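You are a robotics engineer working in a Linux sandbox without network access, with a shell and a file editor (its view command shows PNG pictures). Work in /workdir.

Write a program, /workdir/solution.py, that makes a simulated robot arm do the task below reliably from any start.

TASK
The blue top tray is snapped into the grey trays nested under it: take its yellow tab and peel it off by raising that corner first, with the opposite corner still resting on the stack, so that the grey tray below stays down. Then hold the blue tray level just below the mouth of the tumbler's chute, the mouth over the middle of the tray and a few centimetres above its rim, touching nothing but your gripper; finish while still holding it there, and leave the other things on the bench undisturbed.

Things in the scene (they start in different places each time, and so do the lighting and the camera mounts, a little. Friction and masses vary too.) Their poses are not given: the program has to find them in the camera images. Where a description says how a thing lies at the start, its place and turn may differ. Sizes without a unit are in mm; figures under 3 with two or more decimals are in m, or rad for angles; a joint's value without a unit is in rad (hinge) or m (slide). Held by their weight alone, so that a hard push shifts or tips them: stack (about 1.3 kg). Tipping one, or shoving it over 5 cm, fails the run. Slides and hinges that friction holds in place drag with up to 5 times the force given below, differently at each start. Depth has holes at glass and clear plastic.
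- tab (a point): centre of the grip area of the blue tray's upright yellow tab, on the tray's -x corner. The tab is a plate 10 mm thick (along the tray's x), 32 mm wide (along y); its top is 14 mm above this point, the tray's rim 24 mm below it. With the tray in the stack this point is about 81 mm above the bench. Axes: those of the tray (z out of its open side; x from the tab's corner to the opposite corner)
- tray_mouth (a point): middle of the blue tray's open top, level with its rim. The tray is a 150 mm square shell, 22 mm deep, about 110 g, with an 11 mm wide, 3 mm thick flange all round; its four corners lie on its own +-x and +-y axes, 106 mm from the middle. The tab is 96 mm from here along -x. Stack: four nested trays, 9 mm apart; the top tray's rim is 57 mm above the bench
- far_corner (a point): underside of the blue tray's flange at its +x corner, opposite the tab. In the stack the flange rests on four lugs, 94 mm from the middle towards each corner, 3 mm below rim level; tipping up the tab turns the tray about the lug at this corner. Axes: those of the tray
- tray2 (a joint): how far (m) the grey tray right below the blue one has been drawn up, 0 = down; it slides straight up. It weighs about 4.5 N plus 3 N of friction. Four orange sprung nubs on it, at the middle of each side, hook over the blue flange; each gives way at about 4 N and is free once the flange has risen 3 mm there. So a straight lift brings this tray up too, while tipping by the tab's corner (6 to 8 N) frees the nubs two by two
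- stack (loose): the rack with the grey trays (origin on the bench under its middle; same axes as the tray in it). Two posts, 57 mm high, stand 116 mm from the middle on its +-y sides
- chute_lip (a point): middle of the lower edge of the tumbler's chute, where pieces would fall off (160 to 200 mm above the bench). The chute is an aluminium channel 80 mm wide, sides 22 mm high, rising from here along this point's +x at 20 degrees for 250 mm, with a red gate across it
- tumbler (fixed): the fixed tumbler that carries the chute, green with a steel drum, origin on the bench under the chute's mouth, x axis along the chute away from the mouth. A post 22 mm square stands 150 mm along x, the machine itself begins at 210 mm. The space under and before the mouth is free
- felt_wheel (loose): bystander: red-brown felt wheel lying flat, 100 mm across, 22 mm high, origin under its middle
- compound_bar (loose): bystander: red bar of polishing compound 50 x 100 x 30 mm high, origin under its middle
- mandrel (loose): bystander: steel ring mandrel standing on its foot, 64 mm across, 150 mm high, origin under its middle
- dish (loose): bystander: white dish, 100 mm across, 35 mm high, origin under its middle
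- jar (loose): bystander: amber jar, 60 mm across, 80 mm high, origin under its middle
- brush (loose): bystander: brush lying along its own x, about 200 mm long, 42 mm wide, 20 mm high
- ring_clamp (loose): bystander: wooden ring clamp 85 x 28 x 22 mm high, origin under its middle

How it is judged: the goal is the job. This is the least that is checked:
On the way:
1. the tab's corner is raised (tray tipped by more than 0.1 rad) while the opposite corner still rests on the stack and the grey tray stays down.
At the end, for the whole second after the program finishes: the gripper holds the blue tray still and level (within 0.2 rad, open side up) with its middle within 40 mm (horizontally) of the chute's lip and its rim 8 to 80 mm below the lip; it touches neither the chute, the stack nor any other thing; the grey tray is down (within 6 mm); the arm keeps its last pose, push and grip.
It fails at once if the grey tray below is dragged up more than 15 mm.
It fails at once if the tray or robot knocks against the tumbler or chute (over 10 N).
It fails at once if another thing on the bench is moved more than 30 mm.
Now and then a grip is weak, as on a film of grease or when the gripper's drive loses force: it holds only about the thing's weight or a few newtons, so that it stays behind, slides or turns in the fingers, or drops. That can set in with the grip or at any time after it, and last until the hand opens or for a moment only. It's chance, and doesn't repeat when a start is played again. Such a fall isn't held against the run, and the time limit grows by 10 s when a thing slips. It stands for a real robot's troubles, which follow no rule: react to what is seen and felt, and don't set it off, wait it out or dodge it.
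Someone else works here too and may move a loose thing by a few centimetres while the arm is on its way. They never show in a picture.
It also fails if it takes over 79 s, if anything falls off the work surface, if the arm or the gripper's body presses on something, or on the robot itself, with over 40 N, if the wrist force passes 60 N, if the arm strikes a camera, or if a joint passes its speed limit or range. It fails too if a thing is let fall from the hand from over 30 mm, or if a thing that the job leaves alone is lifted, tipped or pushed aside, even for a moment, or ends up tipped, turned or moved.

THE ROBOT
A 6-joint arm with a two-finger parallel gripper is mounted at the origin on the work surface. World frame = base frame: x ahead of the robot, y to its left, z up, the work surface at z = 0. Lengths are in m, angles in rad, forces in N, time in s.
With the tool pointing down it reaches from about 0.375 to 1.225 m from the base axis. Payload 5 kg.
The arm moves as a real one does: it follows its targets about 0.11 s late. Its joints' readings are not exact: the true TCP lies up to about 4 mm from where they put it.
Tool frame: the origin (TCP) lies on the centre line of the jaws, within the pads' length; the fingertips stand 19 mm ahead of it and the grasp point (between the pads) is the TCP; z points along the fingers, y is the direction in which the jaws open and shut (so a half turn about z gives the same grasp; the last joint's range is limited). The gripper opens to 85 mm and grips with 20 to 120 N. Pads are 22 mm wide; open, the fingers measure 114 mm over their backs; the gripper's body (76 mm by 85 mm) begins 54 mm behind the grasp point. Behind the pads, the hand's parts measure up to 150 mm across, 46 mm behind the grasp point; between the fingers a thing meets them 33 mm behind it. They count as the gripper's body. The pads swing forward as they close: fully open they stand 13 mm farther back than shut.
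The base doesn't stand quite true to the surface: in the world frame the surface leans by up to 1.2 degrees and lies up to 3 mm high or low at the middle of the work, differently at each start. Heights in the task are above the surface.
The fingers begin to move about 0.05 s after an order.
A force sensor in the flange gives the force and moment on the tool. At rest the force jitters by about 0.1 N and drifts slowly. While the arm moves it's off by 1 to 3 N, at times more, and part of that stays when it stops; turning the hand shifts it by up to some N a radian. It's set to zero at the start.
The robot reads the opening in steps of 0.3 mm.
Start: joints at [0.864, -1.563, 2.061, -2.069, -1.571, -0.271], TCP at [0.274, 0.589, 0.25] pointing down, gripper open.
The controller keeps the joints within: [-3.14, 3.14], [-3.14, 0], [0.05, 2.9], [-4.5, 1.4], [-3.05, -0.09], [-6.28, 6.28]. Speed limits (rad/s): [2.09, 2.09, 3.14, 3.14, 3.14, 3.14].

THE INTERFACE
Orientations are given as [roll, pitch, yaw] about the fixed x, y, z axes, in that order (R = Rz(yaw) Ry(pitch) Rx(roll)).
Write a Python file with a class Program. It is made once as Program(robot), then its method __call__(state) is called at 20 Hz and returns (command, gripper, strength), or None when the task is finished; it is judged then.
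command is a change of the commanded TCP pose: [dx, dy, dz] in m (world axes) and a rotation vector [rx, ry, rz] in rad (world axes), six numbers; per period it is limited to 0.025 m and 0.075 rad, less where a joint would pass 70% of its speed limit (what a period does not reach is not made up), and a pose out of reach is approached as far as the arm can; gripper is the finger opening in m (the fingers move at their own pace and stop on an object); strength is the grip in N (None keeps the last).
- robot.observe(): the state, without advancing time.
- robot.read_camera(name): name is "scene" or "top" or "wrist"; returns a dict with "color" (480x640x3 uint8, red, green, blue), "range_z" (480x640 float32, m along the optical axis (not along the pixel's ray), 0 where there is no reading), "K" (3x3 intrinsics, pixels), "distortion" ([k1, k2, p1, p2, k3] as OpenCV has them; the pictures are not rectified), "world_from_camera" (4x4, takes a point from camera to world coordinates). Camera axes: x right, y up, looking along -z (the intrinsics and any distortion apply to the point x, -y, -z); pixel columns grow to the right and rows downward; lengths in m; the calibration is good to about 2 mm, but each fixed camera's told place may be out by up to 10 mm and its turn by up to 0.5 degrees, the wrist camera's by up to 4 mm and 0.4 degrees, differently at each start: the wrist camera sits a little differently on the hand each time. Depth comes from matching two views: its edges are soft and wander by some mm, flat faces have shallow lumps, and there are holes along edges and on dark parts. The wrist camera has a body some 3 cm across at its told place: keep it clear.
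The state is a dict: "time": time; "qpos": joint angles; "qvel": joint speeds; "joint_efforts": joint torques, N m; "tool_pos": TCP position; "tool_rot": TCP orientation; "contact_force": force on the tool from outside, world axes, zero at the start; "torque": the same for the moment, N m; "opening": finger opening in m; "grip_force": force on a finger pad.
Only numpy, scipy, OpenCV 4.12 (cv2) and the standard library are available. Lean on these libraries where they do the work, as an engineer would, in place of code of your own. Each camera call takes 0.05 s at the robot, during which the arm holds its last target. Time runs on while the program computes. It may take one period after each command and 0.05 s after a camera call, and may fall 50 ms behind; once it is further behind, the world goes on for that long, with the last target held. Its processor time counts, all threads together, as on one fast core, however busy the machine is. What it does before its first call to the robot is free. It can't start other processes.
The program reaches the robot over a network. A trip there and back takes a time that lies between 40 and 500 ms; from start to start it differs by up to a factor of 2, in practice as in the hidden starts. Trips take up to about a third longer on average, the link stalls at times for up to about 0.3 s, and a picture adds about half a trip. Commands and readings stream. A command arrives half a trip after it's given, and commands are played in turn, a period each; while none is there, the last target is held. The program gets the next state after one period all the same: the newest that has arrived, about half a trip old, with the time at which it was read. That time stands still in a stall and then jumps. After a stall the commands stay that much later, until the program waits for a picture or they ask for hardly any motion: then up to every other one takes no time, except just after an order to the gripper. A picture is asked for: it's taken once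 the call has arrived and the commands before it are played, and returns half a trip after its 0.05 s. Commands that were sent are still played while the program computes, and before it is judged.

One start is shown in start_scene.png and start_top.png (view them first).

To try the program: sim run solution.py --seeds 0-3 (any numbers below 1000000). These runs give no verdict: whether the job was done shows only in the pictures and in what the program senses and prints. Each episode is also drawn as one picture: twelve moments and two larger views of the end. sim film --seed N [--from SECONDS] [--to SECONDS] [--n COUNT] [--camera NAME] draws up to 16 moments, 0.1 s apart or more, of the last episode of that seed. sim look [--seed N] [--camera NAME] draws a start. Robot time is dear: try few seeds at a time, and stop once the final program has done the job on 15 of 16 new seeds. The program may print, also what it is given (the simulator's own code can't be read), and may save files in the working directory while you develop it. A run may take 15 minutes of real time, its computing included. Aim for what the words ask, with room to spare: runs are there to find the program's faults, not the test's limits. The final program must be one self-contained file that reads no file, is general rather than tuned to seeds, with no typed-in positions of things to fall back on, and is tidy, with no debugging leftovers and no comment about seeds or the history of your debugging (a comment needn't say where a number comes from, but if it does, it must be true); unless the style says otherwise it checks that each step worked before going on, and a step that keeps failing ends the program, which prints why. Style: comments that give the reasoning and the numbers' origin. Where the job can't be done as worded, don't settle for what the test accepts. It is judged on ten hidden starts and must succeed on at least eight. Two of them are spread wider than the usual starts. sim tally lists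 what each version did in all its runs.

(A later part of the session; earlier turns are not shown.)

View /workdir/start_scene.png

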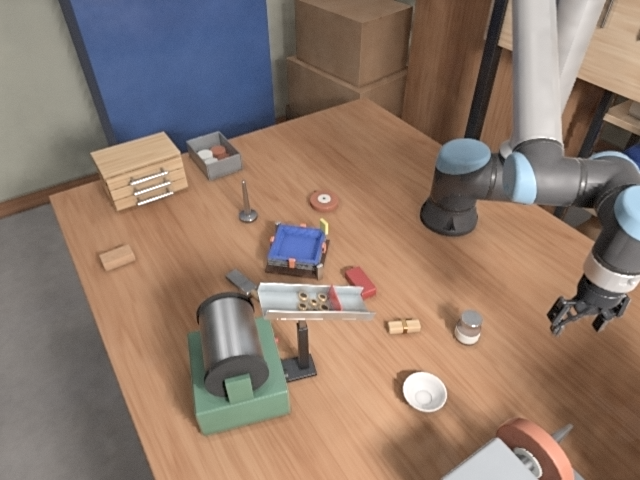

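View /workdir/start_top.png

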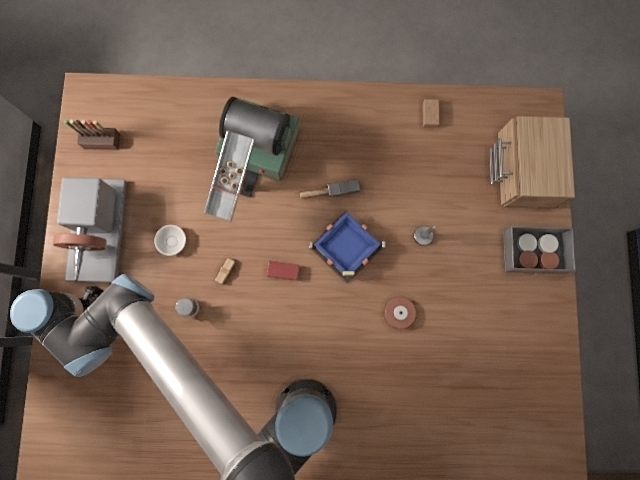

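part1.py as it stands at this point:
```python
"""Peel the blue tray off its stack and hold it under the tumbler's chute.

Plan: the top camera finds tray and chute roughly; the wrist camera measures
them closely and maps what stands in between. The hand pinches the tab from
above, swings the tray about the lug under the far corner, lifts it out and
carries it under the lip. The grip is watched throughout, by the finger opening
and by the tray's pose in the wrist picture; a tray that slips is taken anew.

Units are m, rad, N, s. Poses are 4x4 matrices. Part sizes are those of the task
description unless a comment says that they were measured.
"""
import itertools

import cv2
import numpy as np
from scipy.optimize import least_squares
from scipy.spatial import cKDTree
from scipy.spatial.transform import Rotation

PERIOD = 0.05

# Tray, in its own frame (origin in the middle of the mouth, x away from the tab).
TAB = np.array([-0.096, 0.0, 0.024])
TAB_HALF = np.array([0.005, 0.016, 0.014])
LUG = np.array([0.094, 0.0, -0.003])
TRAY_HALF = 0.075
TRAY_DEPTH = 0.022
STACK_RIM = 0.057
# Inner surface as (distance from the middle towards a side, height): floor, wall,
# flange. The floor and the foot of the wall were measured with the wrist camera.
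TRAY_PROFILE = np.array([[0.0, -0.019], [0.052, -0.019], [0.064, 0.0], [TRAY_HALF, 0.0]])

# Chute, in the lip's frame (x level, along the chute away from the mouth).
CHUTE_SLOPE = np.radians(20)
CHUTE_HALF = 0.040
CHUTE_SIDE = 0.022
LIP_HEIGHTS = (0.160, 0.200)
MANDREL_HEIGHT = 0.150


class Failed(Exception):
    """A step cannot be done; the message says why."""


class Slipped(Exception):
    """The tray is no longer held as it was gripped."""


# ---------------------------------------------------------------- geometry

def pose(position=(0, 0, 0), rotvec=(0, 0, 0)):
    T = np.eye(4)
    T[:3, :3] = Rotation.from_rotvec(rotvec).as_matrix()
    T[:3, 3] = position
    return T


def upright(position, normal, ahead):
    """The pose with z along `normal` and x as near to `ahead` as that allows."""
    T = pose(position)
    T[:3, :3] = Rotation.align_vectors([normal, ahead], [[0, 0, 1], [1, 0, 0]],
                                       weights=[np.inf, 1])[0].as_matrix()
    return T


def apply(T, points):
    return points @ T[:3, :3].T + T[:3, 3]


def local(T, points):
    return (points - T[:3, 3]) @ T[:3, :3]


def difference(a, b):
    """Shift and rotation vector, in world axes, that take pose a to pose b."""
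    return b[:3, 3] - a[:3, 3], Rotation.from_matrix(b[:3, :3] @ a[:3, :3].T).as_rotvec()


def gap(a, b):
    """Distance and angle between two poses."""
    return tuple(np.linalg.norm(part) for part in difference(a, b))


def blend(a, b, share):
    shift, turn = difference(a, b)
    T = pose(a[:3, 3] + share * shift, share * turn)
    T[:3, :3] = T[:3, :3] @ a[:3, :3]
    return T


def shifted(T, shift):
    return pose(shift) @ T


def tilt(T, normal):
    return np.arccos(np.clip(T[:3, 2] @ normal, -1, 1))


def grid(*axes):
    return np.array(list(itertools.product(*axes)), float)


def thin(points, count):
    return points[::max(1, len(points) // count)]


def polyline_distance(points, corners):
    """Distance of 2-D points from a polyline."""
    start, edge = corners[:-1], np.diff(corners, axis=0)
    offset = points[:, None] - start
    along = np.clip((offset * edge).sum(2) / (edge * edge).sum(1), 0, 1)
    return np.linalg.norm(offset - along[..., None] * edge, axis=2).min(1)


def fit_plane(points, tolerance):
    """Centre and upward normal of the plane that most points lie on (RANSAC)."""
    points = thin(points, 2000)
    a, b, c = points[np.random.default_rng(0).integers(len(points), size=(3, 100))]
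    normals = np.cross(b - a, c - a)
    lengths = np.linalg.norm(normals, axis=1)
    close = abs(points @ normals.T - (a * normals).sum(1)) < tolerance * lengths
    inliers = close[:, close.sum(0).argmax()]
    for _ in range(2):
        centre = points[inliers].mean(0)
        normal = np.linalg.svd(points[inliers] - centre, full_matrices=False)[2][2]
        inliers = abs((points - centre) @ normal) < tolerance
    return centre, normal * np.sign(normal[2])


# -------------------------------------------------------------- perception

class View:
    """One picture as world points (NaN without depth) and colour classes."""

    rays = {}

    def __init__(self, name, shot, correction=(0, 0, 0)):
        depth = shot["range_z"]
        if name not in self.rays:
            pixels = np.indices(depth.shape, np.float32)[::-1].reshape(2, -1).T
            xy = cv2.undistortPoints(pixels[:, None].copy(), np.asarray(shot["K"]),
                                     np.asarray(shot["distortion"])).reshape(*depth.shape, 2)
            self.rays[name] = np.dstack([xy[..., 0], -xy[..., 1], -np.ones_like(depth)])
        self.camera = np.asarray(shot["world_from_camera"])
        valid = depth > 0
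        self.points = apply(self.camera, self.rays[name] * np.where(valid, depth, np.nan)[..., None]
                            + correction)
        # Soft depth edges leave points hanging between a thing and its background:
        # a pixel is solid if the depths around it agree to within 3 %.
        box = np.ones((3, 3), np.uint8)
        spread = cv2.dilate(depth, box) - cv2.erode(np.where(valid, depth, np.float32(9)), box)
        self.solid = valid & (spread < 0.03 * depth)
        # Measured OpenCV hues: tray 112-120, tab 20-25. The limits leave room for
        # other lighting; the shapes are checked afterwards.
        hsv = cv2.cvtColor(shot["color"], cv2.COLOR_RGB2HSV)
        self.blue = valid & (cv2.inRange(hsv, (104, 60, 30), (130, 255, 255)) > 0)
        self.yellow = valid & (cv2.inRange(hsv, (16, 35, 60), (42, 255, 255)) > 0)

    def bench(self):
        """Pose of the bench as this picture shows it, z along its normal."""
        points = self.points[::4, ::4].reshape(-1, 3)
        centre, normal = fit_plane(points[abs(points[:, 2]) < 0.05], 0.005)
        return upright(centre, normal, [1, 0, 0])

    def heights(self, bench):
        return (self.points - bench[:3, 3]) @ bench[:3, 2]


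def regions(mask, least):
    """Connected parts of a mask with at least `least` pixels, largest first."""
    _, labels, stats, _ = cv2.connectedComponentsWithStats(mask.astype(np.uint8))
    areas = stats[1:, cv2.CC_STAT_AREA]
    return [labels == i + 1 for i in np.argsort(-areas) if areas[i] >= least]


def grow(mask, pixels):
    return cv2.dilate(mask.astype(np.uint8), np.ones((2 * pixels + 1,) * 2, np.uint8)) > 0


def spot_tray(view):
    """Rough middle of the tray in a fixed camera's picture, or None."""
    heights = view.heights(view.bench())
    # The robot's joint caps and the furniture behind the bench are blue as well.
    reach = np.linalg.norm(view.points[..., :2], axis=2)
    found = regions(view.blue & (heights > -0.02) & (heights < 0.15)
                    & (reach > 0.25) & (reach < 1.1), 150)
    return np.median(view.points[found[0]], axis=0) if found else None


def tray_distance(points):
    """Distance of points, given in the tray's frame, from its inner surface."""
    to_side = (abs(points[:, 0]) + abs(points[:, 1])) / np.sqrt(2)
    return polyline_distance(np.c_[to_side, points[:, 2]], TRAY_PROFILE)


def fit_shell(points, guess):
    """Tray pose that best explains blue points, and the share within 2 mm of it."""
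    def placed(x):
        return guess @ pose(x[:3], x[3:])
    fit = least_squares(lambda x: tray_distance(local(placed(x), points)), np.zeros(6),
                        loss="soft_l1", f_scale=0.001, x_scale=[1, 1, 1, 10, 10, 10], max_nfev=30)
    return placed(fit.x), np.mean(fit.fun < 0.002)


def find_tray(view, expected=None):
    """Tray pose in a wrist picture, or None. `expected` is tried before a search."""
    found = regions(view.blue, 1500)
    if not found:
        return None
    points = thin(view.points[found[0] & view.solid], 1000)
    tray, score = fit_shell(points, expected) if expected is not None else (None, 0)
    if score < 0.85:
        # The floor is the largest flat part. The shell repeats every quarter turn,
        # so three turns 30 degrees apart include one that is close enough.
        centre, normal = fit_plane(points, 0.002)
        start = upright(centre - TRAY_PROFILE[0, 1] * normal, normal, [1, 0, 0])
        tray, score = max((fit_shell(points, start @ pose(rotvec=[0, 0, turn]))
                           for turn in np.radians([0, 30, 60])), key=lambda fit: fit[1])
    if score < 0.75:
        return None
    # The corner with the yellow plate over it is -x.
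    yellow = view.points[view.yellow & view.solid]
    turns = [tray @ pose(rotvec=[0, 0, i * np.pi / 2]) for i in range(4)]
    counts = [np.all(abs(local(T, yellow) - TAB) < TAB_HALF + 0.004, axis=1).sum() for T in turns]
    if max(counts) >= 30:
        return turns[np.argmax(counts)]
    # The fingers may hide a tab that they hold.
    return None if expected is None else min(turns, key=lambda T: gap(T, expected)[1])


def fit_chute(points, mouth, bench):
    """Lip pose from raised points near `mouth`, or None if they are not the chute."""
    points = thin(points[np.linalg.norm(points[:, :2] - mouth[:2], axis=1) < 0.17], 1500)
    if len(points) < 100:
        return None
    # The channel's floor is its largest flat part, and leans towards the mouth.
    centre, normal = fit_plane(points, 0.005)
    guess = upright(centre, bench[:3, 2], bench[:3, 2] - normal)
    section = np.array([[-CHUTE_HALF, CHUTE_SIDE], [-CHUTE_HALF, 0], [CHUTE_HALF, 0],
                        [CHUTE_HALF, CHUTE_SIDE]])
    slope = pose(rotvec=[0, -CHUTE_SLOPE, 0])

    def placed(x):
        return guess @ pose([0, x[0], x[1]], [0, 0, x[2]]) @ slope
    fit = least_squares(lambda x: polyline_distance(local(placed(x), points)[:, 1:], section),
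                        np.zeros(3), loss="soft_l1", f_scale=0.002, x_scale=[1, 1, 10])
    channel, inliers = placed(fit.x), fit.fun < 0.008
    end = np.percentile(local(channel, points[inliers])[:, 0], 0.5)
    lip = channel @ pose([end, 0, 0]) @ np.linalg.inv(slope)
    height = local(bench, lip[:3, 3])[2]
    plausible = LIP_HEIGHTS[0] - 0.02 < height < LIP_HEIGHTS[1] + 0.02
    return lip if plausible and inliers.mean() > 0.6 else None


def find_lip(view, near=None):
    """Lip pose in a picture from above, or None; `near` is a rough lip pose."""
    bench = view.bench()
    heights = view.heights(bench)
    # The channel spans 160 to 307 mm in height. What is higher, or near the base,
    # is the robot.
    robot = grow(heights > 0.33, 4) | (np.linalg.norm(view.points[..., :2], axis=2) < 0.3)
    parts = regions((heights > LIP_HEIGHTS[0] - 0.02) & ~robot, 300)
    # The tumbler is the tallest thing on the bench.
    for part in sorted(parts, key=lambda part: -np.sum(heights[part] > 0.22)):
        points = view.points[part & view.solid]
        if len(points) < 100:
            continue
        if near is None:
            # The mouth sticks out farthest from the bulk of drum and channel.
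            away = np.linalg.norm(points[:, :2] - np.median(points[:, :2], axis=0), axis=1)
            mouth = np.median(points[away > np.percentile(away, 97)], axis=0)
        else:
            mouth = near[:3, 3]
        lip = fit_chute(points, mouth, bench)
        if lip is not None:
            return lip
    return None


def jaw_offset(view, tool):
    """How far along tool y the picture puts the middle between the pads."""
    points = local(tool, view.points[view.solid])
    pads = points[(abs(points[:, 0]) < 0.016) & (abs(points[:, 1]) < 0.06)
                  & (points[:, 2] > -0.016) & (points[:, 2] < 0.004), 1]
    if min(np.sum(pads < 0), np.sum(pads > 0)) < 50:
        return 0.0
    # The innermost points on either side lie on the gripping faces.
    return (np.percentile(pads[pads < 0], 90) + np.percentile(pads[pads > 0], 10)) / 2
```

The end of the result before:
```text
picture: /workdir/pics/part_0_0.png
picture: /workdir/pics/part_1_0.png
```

```bash
cd /workdir; python3 - <<'E'
s=open('part1.py').read()
s=s.replace('''MANDREL_HEIGHT = 0.150

''','''
# The TCP goes 2 mm above the tab's grip point: the fingertips then clear the rim by
# 7 mm, against up to 4 mm of camera error.
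GRIP_POINT = TAB + [0, 0, 0.002]
GRIP_FORCE = 80.0       # measured: the tray then gives under 0.01 rad in the pads
RIM_BELOW_LIP = 0.035   # "a few centimetres", well inside 8 to 80 mm
# Measured while peeling: the near nubs let go at 0.02 rad, and the far ones rub on
# the flange up to 0.2 rad. The tip is checked once on the way, past 0.1 rad.
PEEL_ANGLES = (0.14, 0.22)
PEEL_PRESS = 0.001      # keeps the far corner on its lug despite small pose errors
SAFE_HEIGHT = 0.38      # TCP height that clears the chute's upper end (307 mm at most)
MIN_REACH = 0.385       # the arm's inner limit is about 0.375
ATTEMPTS = 4
UP = np.array([0.0, 0.0, 1.0])

''')
s=s.replace('''class Slipped(Exception):
    """The tray is no longer held as it was gripped."""''','''class Retry(Exception):
    """A step went wrong in a way that taking the tray anew may mend."""''')
s=s.replace('''        self.camera = np.asarray(shot["world_from_camera"])
''','''        self.shot = shot
        self.camera = np.asarray(shot["world_from_camera"])
''')
s=s.replace('''@ bench[:3, 2]


def regions''','''@ bench[:3, 2]

    def sees_past(self, points):
        """Which world points lie in space that this picture shows to be empty."""
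        inside = local(self.camera, points) * [1, -1, -1]
        pixels = cv2.projectPoints(inside, np.zeros(3), np.zeros(3), np.asarray(self.shot["K"]),
                                   np.asarray(self.shot["distortion"]))[0][:, 0]
        # The nearest depth within 4 pixels, so that edges and thin things survive.
        depth = cv2.erode(self.shot["range_z"], np.ones((9, 9), np.uint8))
        shown = (np.all((pixels > 0) & (pixels < depth.shape[::-1]), axis=1)
                 & (inside[:, 2] > np.linalg.norm(inside[:, :2], axis=1)))
        columns, rows = pixels[shown].astype(int).T
        shown[shown] = depth[rows, columns] > inside[shown, 2] + 0.015
        return shown


def regions''')
s=s.replace('''    found = regions(view.blue, 1500)
    if not found:
        return None
    points = thin(view.points[found[0] & view.solid], 1000)
''','''    # A finger or the chute may cut the tray's image into several parts.
    found = [view.points[part & view.solid] for part in regions(view.blue, 500)]
    if not found or len(found[0]) < 1000:
        return None
    points = np.vstack(found)
    points = thin(points[np.linalg.norm(points - np.median(found[0], axis=0), axis=1) < 0.17], 1000)
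''')
open('part1.py','w').write(s)
E
cat > part2.py <<'E'


def nub_height(view, seat):
    """Top of the grey tray's two near nubs over the seated tray's rim, or None."""
    points = local(seat, view.points[view.solid & ~grow(view.blue, 2)])
    # They stand just outside the flange, at the middle of the sides next to the tab.
    middle = np.array([-1, 1]) * (TRAY_HALF + 0.004) / np.sqrt(2)
    near = np.linalg.norm(np.c_[points[:, 0], abs(points[:, 1])] - middle, axis=1) < 0.008
    tops = points[near & (points[:, 2] > -0.005) & (points[:, 2] < 0.025), 2]
    return np.percentile(tops, 80) if len(tops) > 30 else None


# ---------------------------------------------------------------- planning

def grasp_pose(side):
    """The tool in the tray's frame: pointing down, jaws along x, camera at y * side."""
    return upright(GRIP_POINT, -UP, [0, side, 0])


def hand_balls(opening, camera):
    """The hand as balls (x, y, z, radius) in the tool frame."""
    # The knuckles reach 75 mm from the axis when fully open, and a measured 60 mm
    # at an opening of 40 mm; they are taken to be no narrower than that.
    knuckle = np.interp(opening, [0.040, 0.085], [0.060, 0.075])
    finger = opening / 2 + 0.007
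    return np.vstack([grid([-0.004, 0.004], [-finger, finger], [0.011, 0, -0.012, -0.024], [0.008]),
                      grid([0], [0.018 - knuckle, 0, knuckle - 0.018], [-0.046, -0.07], [0.02]),
                      grid([0], [0], [-0.10, -0.13, -0.16], [0.048]),
                      grid([0], [0], [-0.21, -0.26, -0.31], [0.065]),
                      [[*camera, 0.03]]])


def tray_balls():
    """The tray as balls (x, y, z, radius) in its own frame."""
    radius = TRAY_DEPTH / 2
    row = np.linspace(radius - TRAY_HALF - 0.003, TRAY_HALF + 0.003 - radius, 7)
    centres = apply(pose(rotvec=[0, 0, np.pi / 4]), grid(row, row, [-radius]))
    return np.c_[centres, np.full(len(centres), radius)]


def voxels(points, size):
    """One point for each cube of the given size that holds any."""
    keys = np.floor(points / size).astype(np.int64) @ [1 << 40, 1 << 20, 1]
    return points[np.unique(keys, return_index=True)[1]]


class Surroundings:
    """What the wrist camera has seen on the bench, the blue tray excepted."""

    def __init__(self):
        self.things = np.empty((0, 3))
        self.bare = np.empty((0, 3))
        self.tumbler = np.empty((0, 3))
        self.tree = None

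    def add_tumbler(self, lip):
        """The chute's underside and its post, which a camera above does not see."""
        channel = grid(np.arange(0, 0.251, 0.01), np.linspace(-CHUTE_HALF, CHUTE_HALF, 9),
                       [0, CHUTE_SIDE])
        post = grid([0.139, 0.161], [-0.011, 0.011], np.arange(-LIP_HEIGHTS[1], 0.05, 0.01))
        self.tumbler = apply(lip, np.vstack([apply(pose(rotvec=[0, -CHUTE_SLOPE, 0]), channel), post]))

    def add_view(self, view, tool, bench):
        # Things get moved, so a new picture also clears what is no longer there.
        if len(self.things):
            self.things = self.things[~view.sees_past(self.things)]
        tray = grow(view.blue | (view.yellow & grow(view.blue, 50)), 3)
        points = view.points[::2, ::2][(view.solid & ~tray)[::2, ::2]]
        in_hand = local(tool, points)
        points = points[(in_hand[:, 2] > 0.03) | (np.linalg.norm(in_hand[:, :2], axis=1) > 0.09)]
        heights = local(bench, points)[:, 2]
        # The lowest bystander is 20 mm high; depth errors stay well under 12 mm.
        self.things = voxels(np.vstack([points[heights > 0.012], self.things]), 0.006)
        self.bare = voxels(np.vstack([points[abs(heights) < 0.012], self.bare]), 0.02)
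        self.tree = cKDTree(np.vstack([self.things, self.tumbler]))

    def clearance(self, balls, poses):
        """Free space around the balls at each pose; more than 6 cm counts as 6 cm."""
        centres = np.array([apply(T, balls[:, :3]) for T in poses])
        distances = self.tree.query(centres, distance_upper_bound=0.06 + balls[:, 3].max())[0]
        return np.minimum((distances - balls[:, 3]).min(1), 0.06)

    def best_route(self, balls, routes):
        """The shortest of the routes (lists of tool poses) that leave good room."""
        def cost(route):
            poses, length = [], 0.0
            for a, b in itertools.pairwise(route):
                distance, angle = gap(a, b)
                span = distance + 0.2 * angle     # the tray's far corner is 0.2 m out
                poses += [blend(a, b, s) for s in np.linspace(0, 1, 2 + int(span / 0.02))]
                length += span
            room = self.clearance(balls, poses)
            # The ends are given, so the way between need not be roomier than they are.
            wanted = min(0.035, room[0], room[-1])
            reach = np.array([np.linalg.norm(T[:2, 3]) for T in poses])
            inside = max(0, min(MIN_REACH, reach[0], reach[-1]) - reach.min())
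            # Each centimetre of room lost weighs as much as half a metre of detour.
            return length + 50 * (wanted - min(wanted, room.min()) + inside), room.min() - min(wanted, 0)
        (_, room), route = min(((cost(route), route) for route in routes), key=lambda r: r[0][0])
        if room < 0:
            raise Retry("no clear way")
        return route


# ------------------------------------------------------------------ the job

class Program:
    """The job is one generator; each value it yields is one period's command."""

    def __init__(self, robot):
        self.robot = robot
        self.steps = self.run()
        self.state = None
        self.target = None          # the commanded tool pose
        self.opening = 0.06
        self.mount = None           # the wrist camera in the tool frame
        self.correction = np.zeros(3)
        self.world = Surroundings()
        self.bench = self.lip = None
        self.seat = None            # the tray's pose in the stack
        self.in_hand = None         # the tray in the tool frame, while it is gripped
        self.firm_opening = None    # the opening of a sound grip, while that is watched

    def __call__(self, state):
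        self.state = state
        try:
            return next(self.steps, None)
        except Failed as reason:
            print(f"Stopped: {reason}")
            return None

    # ---- moving and sensing

    def command(self, target):
        step = np.concatenate(difference(self.target, target))
        self.target = target
        return step, self.opening, GRIP_FORCE

    def wait(self, seconds):
        for _ in range(round(seconds / PERIOD)):
            yield self.command(self.target)

    def follow(self, path, seconds, force_limit=15.0):
        """Ease along path(0..1), watching the grip and the wrist force.

        The force limit is well above the sensor's error in motion (some 3 N).
        """
        rest = np.array(self.state["contact_force"])
        shares = (1 - np.cos(np.linspace(0, np.pi, 2 + int(seconds / PERIOD)))) / 2
        for i, share in enumerate(shares[1:], 1):
            yield self.command(path(share))
            if np.linalg.norm(self.state["contact_force"] - rest) > force_limit:
                # Readings lag by up to 0.6 s, so go back that far.
                for back in shares[max(0, i - 12):i][::-1]:
                    yield self.command(path(back))
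                raise Retry("the hand met something")
            self.feel_grip()

    def move(self, goal, speed):
        """A straight move; the eased profile peaks at pi/2 times its mean speed."""
        start = self.target
        distance, angle = gap(start, goal)
        if distance > 0.0002 or angle > 0.002:
            seconds = np.pi / 2 * max(distance / speed, angle / min(1.0, 4 * speed), 0.2)
            yield from self.follow(lambda share: blend(start, goal, share), seconds)

    def look(self):
        """A wrist picture at rest, and the tool's pose when it was taken."""
        yield from self.wait(0.2)       # the arm follows 0.11 s late
        view = View("wrist", self.robot.read_camera("wrist"), self.correction)
        tool = view.camera @ np.linalg.inv(self.mount)
        # The controller does not make up for motion that it had to cut short.
        distance, angle = gap(tool, self.target)
        if distance > 0.004 or angle > 0.02:
            self.target = tool
        return view, tool

    def survey(self):
        """A wrist picture with an empty hand, entered in the map."""
        view, tool = yield from self.look()
        self.world.add_view(view, tool, self.bench)
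        return view

    def feel_grip(self):
        if self.firm_opening is None:
            return
        if abs(self.state["opening"] - self.firm_opening) > 0.002:
            raise Retry("the fingers lost their hold on the tab")
        if self.state["grip_force"] < GRIP_FORCE / 3:
            raise Retry("the grip went weak")

    def see_grip(self):
        """The picture and the tray's pose in it, if the tray is held as it was."""
        view, tool = yield from self.look()
        self.feel_grip()
        tray = find_tray(view, tool @ self.in_hand)
        if tray is None:
            raise Retry("the tray is gone from the hand")
        # A sound grip repeats to a measured 1 mm and 0.01 rad.
        expected = tool @ self.in_hand
        if (np.linalg.norm(apply(tray, TAB) - apply(expected, TAB)) > 0.004
                or gap(tray, expected)[1] > 0.05):
            raise Retry("the tray slid in the fingers")
        return view, tray

    def balls(self):
        """The hand, and the tray if it is held, as balls in the tool frame."""
        if self.in_hand is None:
            return hand_balls(self.opening, self.mount[:3, 3])
        tray = tray_balls()
        tray[:, :3] = apply(self.in_hand, tray[:, :3])
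        return np.vstack([hand_balls(2 * TAB_HALF[0], self.mount[:3, 3]), tray])

    def height(self, T):
        return local(self.bench, T[:3, 3])[2]

    def at_height(self, T, height):
        return shifted(T, UP * (height - self.height(T)))

    def fly_over(self, point, ahead):
        """Go, above everything, to where the wrist camera looks down at `point`."""
        if self.height(self.target) < SAFE_HEIGHT - 0.03:
            yield from self.move(self.at_height(self.target, SAFE_HEIGHT), 0.35)
        place = point[:2] - 0.04 * ahead[:2] / np.linalg.norm(ahead[:2])
        place *= max(1, (MIN_REACH + 0.02) / np.linalg.norm(place))
        goal = upright([*place, 0], -UP, np.cross(UP, ahead))
        yield from self.move(self.at_height(goal, SAFE_HEIGHT), 0.4)

    # ---- the steps

    def run(self):
        near = yield from self.explore()
        for _ in range(ATTEMPTS):
            try:
                tray = yield from self.locate_tray(near)
                near = tray[:3, 3]
                tray = yield from self.grip_tab(tray)
                if self.is_seated(tray):
                    yield from self.peel(tray)
                yield from self.present()
                return
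            except Retry as reason:
                print(f"At {self.state['time']:.1f} s: {reason}")
                near = yield from self.let_go(near)
        raise Failed(f"the job went wrong {ATTEMPTS} times")

    def spot(self):
        """Rough place of the tray, from whichever fixed camera shows it."""
        for name in ("top", "scene"):
            near = spot_tray(View(name, self.robot.read_camera(name)))
            if near is not None:
                return near
        raise Failed("neither fixed camera shows the blue tray")

    def explore(self):
        """Calibrate, measure the lip, map the way to the tray; returns its rough place."""
        turn = Rotation.from_euler("xyz", self.state["tool_rot"]).as_rotvec()
        self.home = self.target = pose(self.state["tool_pos"], turn)
        # The camera's told place is out by up to 4 mm. Along the jaws that would make
        # the closing fingers shove the stack, so measure it against the pads.
        view = View("wrist", self.robot.read_camera("wrist"))
        self.mount = np.linalg.inv(self.target) @ view.camera
        self.correction = -np.clip(jaw_offset(view, self.target), -0.006, 0.006) * self.mount[1, :3]

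        for name in ("top", "scene", "top"):
            view = View(name, self.robot.read_camera(name))
            rough = find_lip(view)
            if rough is not None:
                break
        else:
            raise Failed("neither fixed camera shows the chute")
        self.bench = view.bench()
        near = spot_tray(view)
        if near is None:
            near = self.spot()

        # The fixed cameras can be 25 mm out, too much for passing under the lip.
        for step_on in (0.0, 0.04, -0.04):
            yield from self.fly_over(apply(rough, np.array([step_on, 0, 0])), rough[:3, 0])
            view, tool = yield from self.look()
            self.lip = find_lip(view, rough)
            if self.lip is not None and gap(self.lip, rough)[0] < 0.06:
                break
        else:
            raise Failed("the wrist camera does not show the chute's lip")
        self.bench = view.bench()
        self.world.add_tumbler(self.lip)
        self.world.add_view(view, tool, self.bench)

        # At the mandrel's height a picture covers some 25 cm beside the fingers.
        way = near - self.lip[:3, 3]
        for share in np.linspace(0, 1, 2 + int(np.linalg.norm(way[:2]) / 0.25))[1:-1]:
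            point = self.lip[:3, 3] + share * way
            yield from self.fly_over(point, point * [1, 1, 0])
            yield from self.survey()
        return near

    def locate_tray(self, near):
        """The tray's pose, seen from above."""
        for back in (0.0, 0.09, None):
            if back is None:
                # Not where it was last known: clear the fixed cameras' view and ask them.
                yield from self.move(self.at_height(self.home, SAFE_HEIGHT), 0.4)
                near, back = self.spot(), 0.04
            ahead = near * [1, 1, 0] / np.linalg.norm(near[:2])
            yield from self.fly_over(near - back * ahead, ahead)
            tray = find_tray((yield from self.survey()))
            if tray is not None:
                return tray
        raise Failed("the blue tray does not show with its open side and tab up")

    def is_seated(self, tray):
        """Whether the tray lies in the stack, snapped in or resting on the nubs."""
        return (abs(self.height(tray) - STACK_RIM - 0.004) < 0.012
                and tilt(tray, self.bench[:3, 2]) < 0.12)

    def choose_grasp(self, tray):
        """The hand's side and opening with most room; sets the opening."""
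        def merit(option):
            side, opening = option
            tool = tray @ grasp_pose(side)
            balls = hand_balls(opening, self.mount[:3, 3])
            way_in = [tool @ pose([0, 0, -back]) for back in np.arange(0, 0.061, 0.015)]
            # The fingertips always come close to what the tray lies on, so room
            # counts for them up to 8 mm and for the rest of the hand up to 30 mm.
            tips = balls[:, 2] > -0.03
            short = (max(0, 0.008 - self.world.clearance(balls[tips], way_in).min())
                     + max(0, 0.03 - self.world.clearance(balls[~tips], way_in).min()))
            # Other things being equal: a short turn, and jaws wide enough to miss
            # the tab even if it has just been moved.
            return -short - 0.002 * gap(tool, self.target)[1] + 0.02 * opening
        side, self.opening = max(itertools.product((1, -1), (0.06, 0.028)), key=merit)
        return grasp_pose(side)

    def grip_tab(self, tray):
        """Put the jaws around the tab and close them; returns the tray's pose."""
        if tilt(tray, UP) > 1.0:
            raise Failed("the tray lies too steeply to take it by the tab")
        grasp = self.choose_grasp(tray)
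        hover = grasp @ pose([0, 0, -0.045])    # fingertips 14 mm above the tab
        goal = tray @ hover
        routes = [[self.target, self.at_height(goal, height), goal]
                  for height in (self.height(goal) + 0.001, 0.25, SAFE_HEIGHT)]
        for waypoint in self.world.best_route(self.balls(), routes)[1:]:
            yield from self.move(waypoint, 0.3)

        # Someone may move the stack meanwhile: go on only when a fresh picture
        # agrees, first above the tab and then with the tab between the pads.
        for stance, tolerance in ((hover, 0.006), (grasp, 0.002)):
            for _ in range(4):
                yield from self.move(tray @ stance, 0.1)
                before, view = tray, (yield from self.survey())
                tray = find_tray(view, before)
                if tray is None:
                    raise Retry("lost sight of the tray")
                distance, angle = gap(tray @ grasp, before @ grasp)
                if distance < tolerance and angle < 0.04:
                    break
                if stance is grasp and distance > 0.008:
                    yield from self.move(self.target @ pose([0, 0, -0.045]), 0.15)
                    yield from self.move(tray @ hover, 0.1)
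            else:
                raise Retry("the tray does not keep still")
        yield from self.move(tray @ grasp, 0.05)
        if self.is_seated(tray) and (self.seat is None or gap(self.seat, tray)[0] > 0.015):
            self.seat, self.nubs = tray, nub_height(view, tray)

        # The fingers meet the tab fast; slowing for the last 6 mm spares it the blow.
        for self.opening in np.r_[np.linspace(0.016, 0.006, 8), 0.0]:
            yield from self.wait(0.35 if self.opening == 0.016 else PERIOD)
        for _ in range(40):
            yield from self.wait(PERIOD)
            if self.state["grip_force"] > 0.8 * GRIP_FORCE:
                break
        yield from self.wait(0.15)
        self.in_hand = np.linalg.inv(grasp)
        # The pads give a little: the 10 mm tab reads about 9 mm.
        if not 0.006 < self.state["opening"] < 0.013:
            raise Retry("the fingers did not close on the tab")
        self.firm_opening = self.state["opening"]
        self.feel_grip()
        return tray

    def peel(self, tray):
        """Swing the tray about its far lug until all nubs are free, then lift it out."""
        grasp = np.linalg.inv(self.in_hand)

        def tipped(angle):
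            press = PEEL_PRESS * min(1, angle / PEEL_ANGLES[0])
            return tray @ pose(LUG - press * UP, [0, angle, 0]) @ pose(-LUG) @ grasp

        first, last = PEEL_ANGLES
        # 6 to 8 N are expected at the tab.
        yield from self.follow(lambda share: tipped(first * share), 2.0, force_limit=25)
        view, seen = yield from self.see_grip()
        if tilt(seen, self.bench[:3, 2]) < 0.11 or local(tray, apply(seen, LUG))[2] > LUG[2] + 0.004:
            raise Retry("the tray did not tip about its far corner")
        self.check_grey_tray(view)
        yield from self.follow(lambda share: tipped(first + (last - first) * share), 0.8,
                               force_limit=25)
        # Still tipped, so that the near nubs cannot catch again; 35 mm takes the
        # tray's 22 mm of depth out of the stack.
        yield from self.move(shifted(self.target, 0.035 * tray[:3, 2]), 0.06)
        view, _ = yield from self.see_grip()
        self.check_grey_tray(view)

    def check_grey_tray(self, view):
        nubs = nub_height(view, self.seat)
        if None not in (nubs, self.nubs) and nubs - self.nubs > 0.005:
            raise Retry("the grey tray came up as well")

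    def carry(self, goal, speed):
        """Take the held tray to the tool pose `goal`, around or over what is in the way."""
        def level(tool, rim):
            tray = tool @ self.in_hand
            tray = upright(tray[:3, 3], self.bench[:3, 2], tray[:3, 0])
            return self.at_height(tray, rim) @ np.linalg.inv(self.in_hand)

        # The tray travels at the height at which it passes under the lip, which clears
        # all but the mandrel (150 mm); the other height clears that too.
        low = self.height(self.lip) - RIM_BELOW_LIP
        routes = []
        for rim in (low, 0.205):
            start, end = level(self.target, rim), level(goal, low)
            for back, aside in [(0, 0)] + list(itertools.product((0.07, 0.14), (0, -0.09, 0.09))):
                entry = shifted(end, self.lip[:3, :3] @ [-back, aside, 0])
                routes.append([self.target, start, level(entry, rim), entry, end, goal])
            for back in (0.1, 0.2):
                bend = shifted(blend(start, level(end, rim), 0.5), -back * self.lip[:3, 0])
                entry = shifted(end, -0.07 * self.lip[:3, 0])
                routes.append([self.target, start, bend, level(entry, rim), entry, end, goal])
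        for waypoint in self.world.best_route(self.balls(), routes)[1:]:
            yield from self.move(waypoint, speed)

    def present(self):
        """Lift the tray clear, bring it under the lip and make sure that it stays."""
        # Straight up first, to clear whatever the tray has been lying against.
        tray = self.target @ self.in_hand
        rise = min(STACK_RIM + 0.05, self.height(self.lip) - 0.05) - self.height(tray)
        if rise > 0.01:
            yield from self.move(shifted(self.target, rise * UP), 0.12)
            yield from self.see_grip()

        # With the tab straight before the mouth the hand is farthest from the chute;
        # the tray is turned from there only to make room for a bystander.
        turns = np.radians([0, 15, -15, 30, -30, 45, -45])
        places = [self.lip @ pose(-RIM_BELOW_LIP * UP, [0, 0, turn]) for turn in turns]
        goals = [place @ np.linalg.inv(self.in_hand) for place in places]
        room = np.minimum(self.world.clearance(self.balls(), goals), 0.03)
        choice = np.argmax(room - 0.008 * abs(turns))
        yield from self.carry(goals[choice], 0.25)

        # Two pictures half a second apart show a tray that is creeping out of the pads.
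        _, first = yield from self.see_grip()
        yield from self.wait(0.3)
        _, tray = yield from self.see_grip()
        if abs(apply(tray, TAB)[2] - apply(first, TAB)[2]) > 0.001 or tilt(tray, first[:3, 2]) > 0.012:
            raise Retry("the tray is creeping in the fingers")
        offset = local(self.lip, tray[:3, 3])
        if np.linalg.norm(offset + RIM_BELOW_LIP * UP) > 0.015 or tilt(tray, UP) > 0.1:
            raise Retry("the tray did not arrive under the lip")
        print(f"Done: rim {-1000 * offset[2]:.0f} mm below the lip, middle "
              f"{1000 * np.linalg.norm(offset[:2]):.0f} mm from it, tilt {tilt(tray, UP):.3f} rad")

    # ---- recovery

    def resting_place(self, tray):
        """The nearest pose in which the held tray can be left and taken again."""
        grasp = np.linalg.inv(self.in_hand)
        # On the stack it is left on top of the nubs, a measured 8 mm above its seat.
        places = [self.seat @ pose(0.008 * UP)] if self.seat is not None else []
        level = upright(tray[:3, 3], self.bench[:3, 2], tray[:3, 0])
        level = self.at_height(level, TRAY_DEPTH + 0.004)
        steps = np.arange(-0.21, 0.211, 0.03)
        spots = [shifted(level, shift) for shift in grid(steps, steps, [0])]
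        bare = cKDTree(self.world.bare[:, :2])
        room = self.world.clearance(self.balls(), [spot @ grasp for spot in spots])
        outline = tray_balls()[:, :3]
        places += [spot for spot, free in zip(spots, room)
                   if free > 0.02 and np.linalg.norm(apply(spot, TAB)[:2]) > MIN_REACH + 0.02
                   and bare.query(apply(spot, outline)[:, :2])[0].max() < 0.04]
        if not places:
            raise Failed("there is no room to set the tray down")
        return min(places, key=lambda place: np.linalg.norm(place[:2, 3] - tray[:2, 3]))

    def let_go(self, near):
        """Empty the hand without dropping anything; returns roughly where the tray is."""
        self.firm_opening = None
        for _ in range(ATTEMPTS):
            if self.in_hand is None:
                break
            view, tool = yield from self.look()
            tray = find_tray(view, tool @ self.in_hand)
            near = (tool @ self.in_hand if tray is None else tray)[:3, 3]
            if self.state["opening"] < 0.004:
                break       # it has fallen or stayed behind
            if tray is None:
                tray = tool @ self.in_hand
            self.in_hand = np.linalg.inv(tool) @ tray
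            place = self.resting_place(tray)
            beside = np.linalg.norm(place[:2, 3] - tray[:2, 3])
            # Lying already, or within 12 mm of it.
            if beside < 0.035 and apply(tray, TAB)[2] - apply(place, TAB)[2] < 0.012:
                break
            try:
                goal = place @ np.linalg.inv(self.in_hand)
                if beside > 0.015:
                    yield from self.carry(shifted(goal, 0.05 * UP), 0.2)
                else:
                    yield from self.move(goal, 0.1)
            except Retry as reason:
                print(f"While setting the tray down: {reason}")
        else:
            raise Failed("the tray could not be set down")
        self.in_hand = None
        self.opening = 0.028
        yield from self.wait(0.5)
        yield from self.move(self.target @ pose([0, 0, -0.045]), 0.15)
        return near
E
cat > dbg.py <<'E'

# ---- development harness (not part of the solution)
def s_(T): return None if T is None else (T[:3,3]*1000).round(1).tolist()+Rotation.from_matrix(T[:3,:3]).as_euler('xyz',degrees=True).round(1).tolist()
_P=Program
_br=Surroundings.best_route
def br(self,balls,routes):
    r=_br(self,balls,routes);i=[k for k,x in enumerate(routes) if x is r][0]
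    ps=[blend(a,b,s) for a,b in itertools.pairwise(r) for s in np.linspace(0,1,20)];c=self.clearance(balls,ps)
    print('  route',i,'room min %.3f start %.3f end %.3f'%(c.min(),c[0],c[-1]));return r
Surroundings.best_route=br
class Program(_P):
    def t(s): return '%.1f'%s.state['time']
    def see_grip(s):
        v,T=yield from _P.see_grip(s)
        tool=v.camera@np.linalg.inv(s.mount);n=nub_height(v,s.seat) if s.seat is not None else None
        print('  ',s.t(),'held',s_(np.linalg.inv(tool@s.in_hand)@T),'tilt %.3f'%tilt(T,s.bench[:3,2]),'lugdz %.1f'%(1000*(local(s.seat,apply(T,LUG))[2]-LUG[2])),'nub',None if n is None or s.nubs is None else round(1000*(n-s.nubs),1),np.round(s.state['contact_force'],1))
        return v,T
    def grip_tab(s,tray):
        print('  ',s.t(),'tray',s_(tray),'lip',s_(s.lip))
        T=yield from _P.grip_tab(s,tray)
        print('  ',s.t(),'gripped',s_(T),'side',round(s.in_hand[0,1]),'nubs',s.nubs,np.round(s.state['contact_force'],1));return T
    def resting_place(s,tray):
        p=_P.resting_place(s,tray);print('  ',s.t(),'tray at',s_(tray),'place',s_(p),s.state['opening'],s.state['grip_force']);return p
E
cat > mk.sh <<'E'
cat part1.py part2.py > solution.py; cat solution.py dbg.py > dev.py
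E
sh mk.sh; sim run dev.py --seeds 0-3
```

```text
seed 0: ran (24.42 s, 0.55 s of it while the program computed)
  peaks (forces smoothed over 0.04 s; joint_speed as a share of its limit): {'wrist_N': 8.54, 'joint_speed': 0.49}
  printed:
       7.1 tray [534.0, -241.8, 55.5, 1.0, 0.7, -9.7] lip [586.4, 224.9, 190.6, 0.8, 0.3, 31.7]
      route 0 room min 0.060 start 0.060 end 0.060
       13.1 gripped [538.3, -244.3, 56.1, 1.0, 0.6, -8.8] side 1 nubs 0.006841876686274711 [-4.8 -1.3  2.3]
       15.3 held [0.9, 0.5, 0.5, -0.1, -0.4, -0.2] tilt 0.131 lugdz 0.4 nub 0.2 [-8.3  0.2  4.5]
       17.7 held [0.9, 0.9, -0.5, -0.1, 0.2, 0.3] tilt 0.221 lugdz 32.9 nub 0.2 [-4.1  0.3 -0.6]
      route 0 room min 0.016 start 0.016 end 0.029
       21.6 held [0.2, 1.4, -0.6, 0.0, 0.3, 0.1] tilt 0.006 lugdz 89.0 nub None [-9.8 -2.  -1.3]
       22.5 held [0.3, 1.3, -0.6, -0.0, 0.3, 0.1] tilt 0.005 lugdz 89.2 nub None [-9.8 -2.8 -0.9]
    Done: rim 36 mm below the lip, middle 1 mm from it, tilt 0.016 rad
seed 1: ran (20.99 s, 0.56 s of it while the program computed)
  peaks (forces smoothed over 0.04 s; joint_speed as a share of its limit): {'wrist_N': 9.15, 'joint_speed': 0.4}
  printed:
       6.0 tray [595.6, 149.2, 53.6, -0.3, 1.4, -8.6] lip [610.6, -76.6, 183.0, 0.2, 1.3, 0.4]
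      route 0 room min 0.060 start 0.060 end 0.060
       11.2 gripped [598.4, 149.1, 53.9, -0.2, 1.6, -8.2] side 1 nubs 0.00692043496335571 [-0.7 -0.4  5.1]
       13.5 held [1.2, 0.8, 0.7, -0.0, -0.6, -0.1] tilt 0.133 lugdz 0.6 nub 0.4 [-2.7  1.1  4.1]
       15.9 held [1.0, 1.2, -0.4, 0.1, -0.0, 0.0] tilt 0.224 lugdz 33.3 nub 0.5 [ 2.2  1.  -3.1]
      route 0 room min 0.015 start 0.015 end 0.023
       18.5 held [0.7, 1.6, -0.4, 0.1, -0.0, 0.4] tilt 0.002 lugdz 94.4 nub None [ 1.7  2.4 -0.5]
       19.3 held [0.6, 1.4, -0.4, 0.1, 0.0, 0.2] tilt 0.002 lugdz 94.2 nub None [ 2.8  2.9 -1.2]
    Done: rim 36 mm below the lip, middle 2 mm from it, tilt 0.024 rad
seed 2: ran (23.75 s, 0.65 s of it while the program computed)
  peaks (forces smoothed over 0.04 s; joint_speed as a share of its limit): {'wrist_N': 7.8, 'joint_speed': 0.32}
  printed:
       7.0 tray [531.8, -243.5, 52.1, 0.9, 0.4, -32.4] lip [672.0, 147.4, 196.3, 0.9, 0.2, -14.2]
      route 0 room min 0.060 start 0.060 end 0.060
       12.6 gripped [531.9, -245.1, 51.7, 1.0, 0.4, -32.4] side 1 nubs 0.006856241578799032 [-3.1  1.   6.8]
       14.9 held [0.8, 0.2, 0.8, 0.1, -0.5, 0.3] tilt 0.128 lugdz 0.5 nub 0.4 [-4.7  2.1  2.4]
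       17.4 held [0.5, 0.2, -0.0, 0.0, -0.1, 0.1] tilt 0.217 lugdz 33.7 nub 0.6 [-0.3  0.3 -1.7]
      route 0 room min 0.016 start 0.016 end 0.029
       21.0 held [0.4, 0.3, 0.0, 0.0, -0.1, 0.0] tilt 0.002 lugdz 101.7 nub None [ 0.3  0.2 -1.4]
       21.9 held [0.4, 0.3, 0.1, 0.1, -0.1, -0.1] tilt 0.003 lugdz 101.7 nub None [ 0.3 -0.2 -1.2]
    Done: rim 35 mm below the lip, middle 0 mm from it, tilt 0.019 rad
seed 3: ran (23.9 s, 0.57 s of it while the program computed)
  peaks (forces smoothed over 0.04 s; joint_speed as a share of its limit): {'wrist_N': 7.96, 'joint_speed': 0.44}
  printed:
       7.9 tray [542.2, 190.3, 58.1, -0.1, -0.6, 22.6] lip [575.9, -231.3, 188.7, 0.7, -0.7, -9.7]
      route 0 room min 0.053 start 0.060 end 0.053
       13.2 gripped [545.2, 190.3, 56.9, 0.2, -0.8, 22.7] side 1 nubs 0.006979703284390731 [-3.5 -0.5  4.3]
       15.5 held [0.6, 0.4, 0.7, -0.0, -0.5, 0.4] tilt 0.134 lugdz 0.5 nub 0.2 [-5.9 -1.8  3. ]
       17.9 held [0.3, 0.5, -0.4, -0.1, 0.2, 0.5] tilt 0.227 lugdz 33.0 nub 0.3 [-2.1  1.  -2.2]
      route 0 room min 0.014 start 0.014 end 0.026
       21.4 held [-0.1, 0.6, -0.4, -0.0, 0.3, 0.2] tilt 0.005 lugdz 98.9 nub None [-0.7  0.7 -1.8]
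       22.2 held [0.1, 0.7, -0.4, -0.0, 0.1, 0.2] tilt 0.003 lugdz 99.2 nub None [-0.7  0.8 -1.7]
    Done: rim 36 mm below the lip, middle 1 mm from it, tilt 0.015 rad
seed 0 drawn, picture: /workdir/pics/film_19_0.png
seed 1 drawn, picture: /workdir/pics/film_19_1.png
seed 2 drawn, picture: /workdir/pics/film_19_2.png
seed 3 drawn, picture: /workdir/pics/film_19_3.png
4 run
```

View /workdir/pics/film_19_0.png

```bash
cd /workdir; sim tally
```

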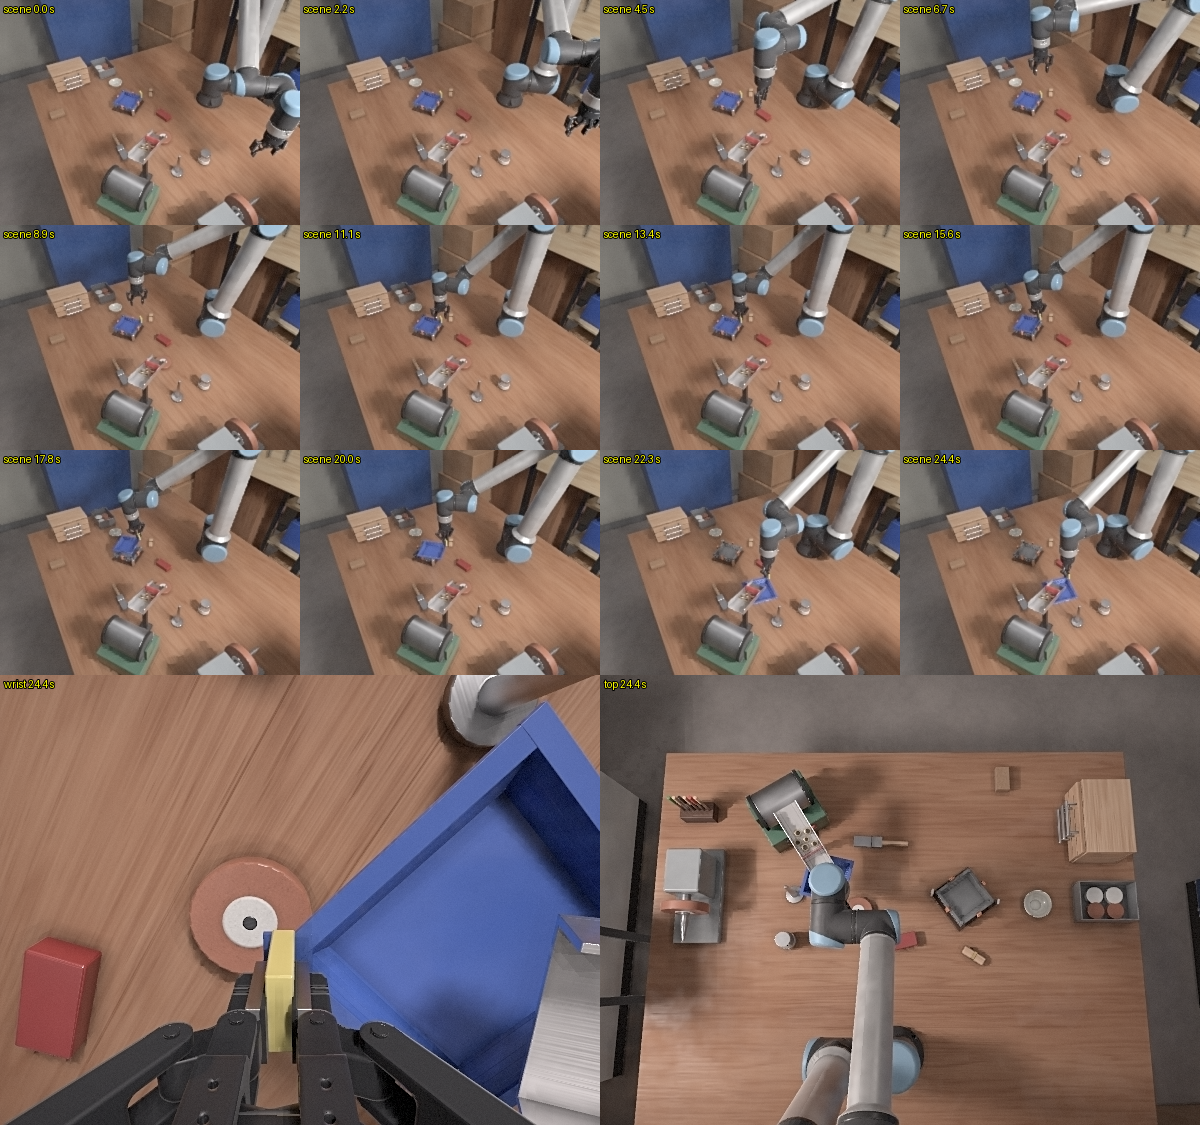

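```text
version 1, grab.py: 8 runs, on seeds 0-7; peak wrist force 0 N, highest fall 0 mm, largest shift of a thing to be left alone 0 mm
version 2, look.py: 4 runs, on seeds 0-3; peak wrist force 2 N, highest fall 0 mm, largest shift of a thing to be left alone 0 mm
version 3, e.py: 3 runs, on seeds 0-2; peak wrist force 8 N, highest fall 0 mm, largest shift of a thing to be left alone 0 mm
version 4, dev.py: 4 runs, on seeds 0-3; peak wrist force 9 N, highest fall 0 mm, largest shift of a thing to be left alone 0 mm
The program as it stands hasn't run.
```

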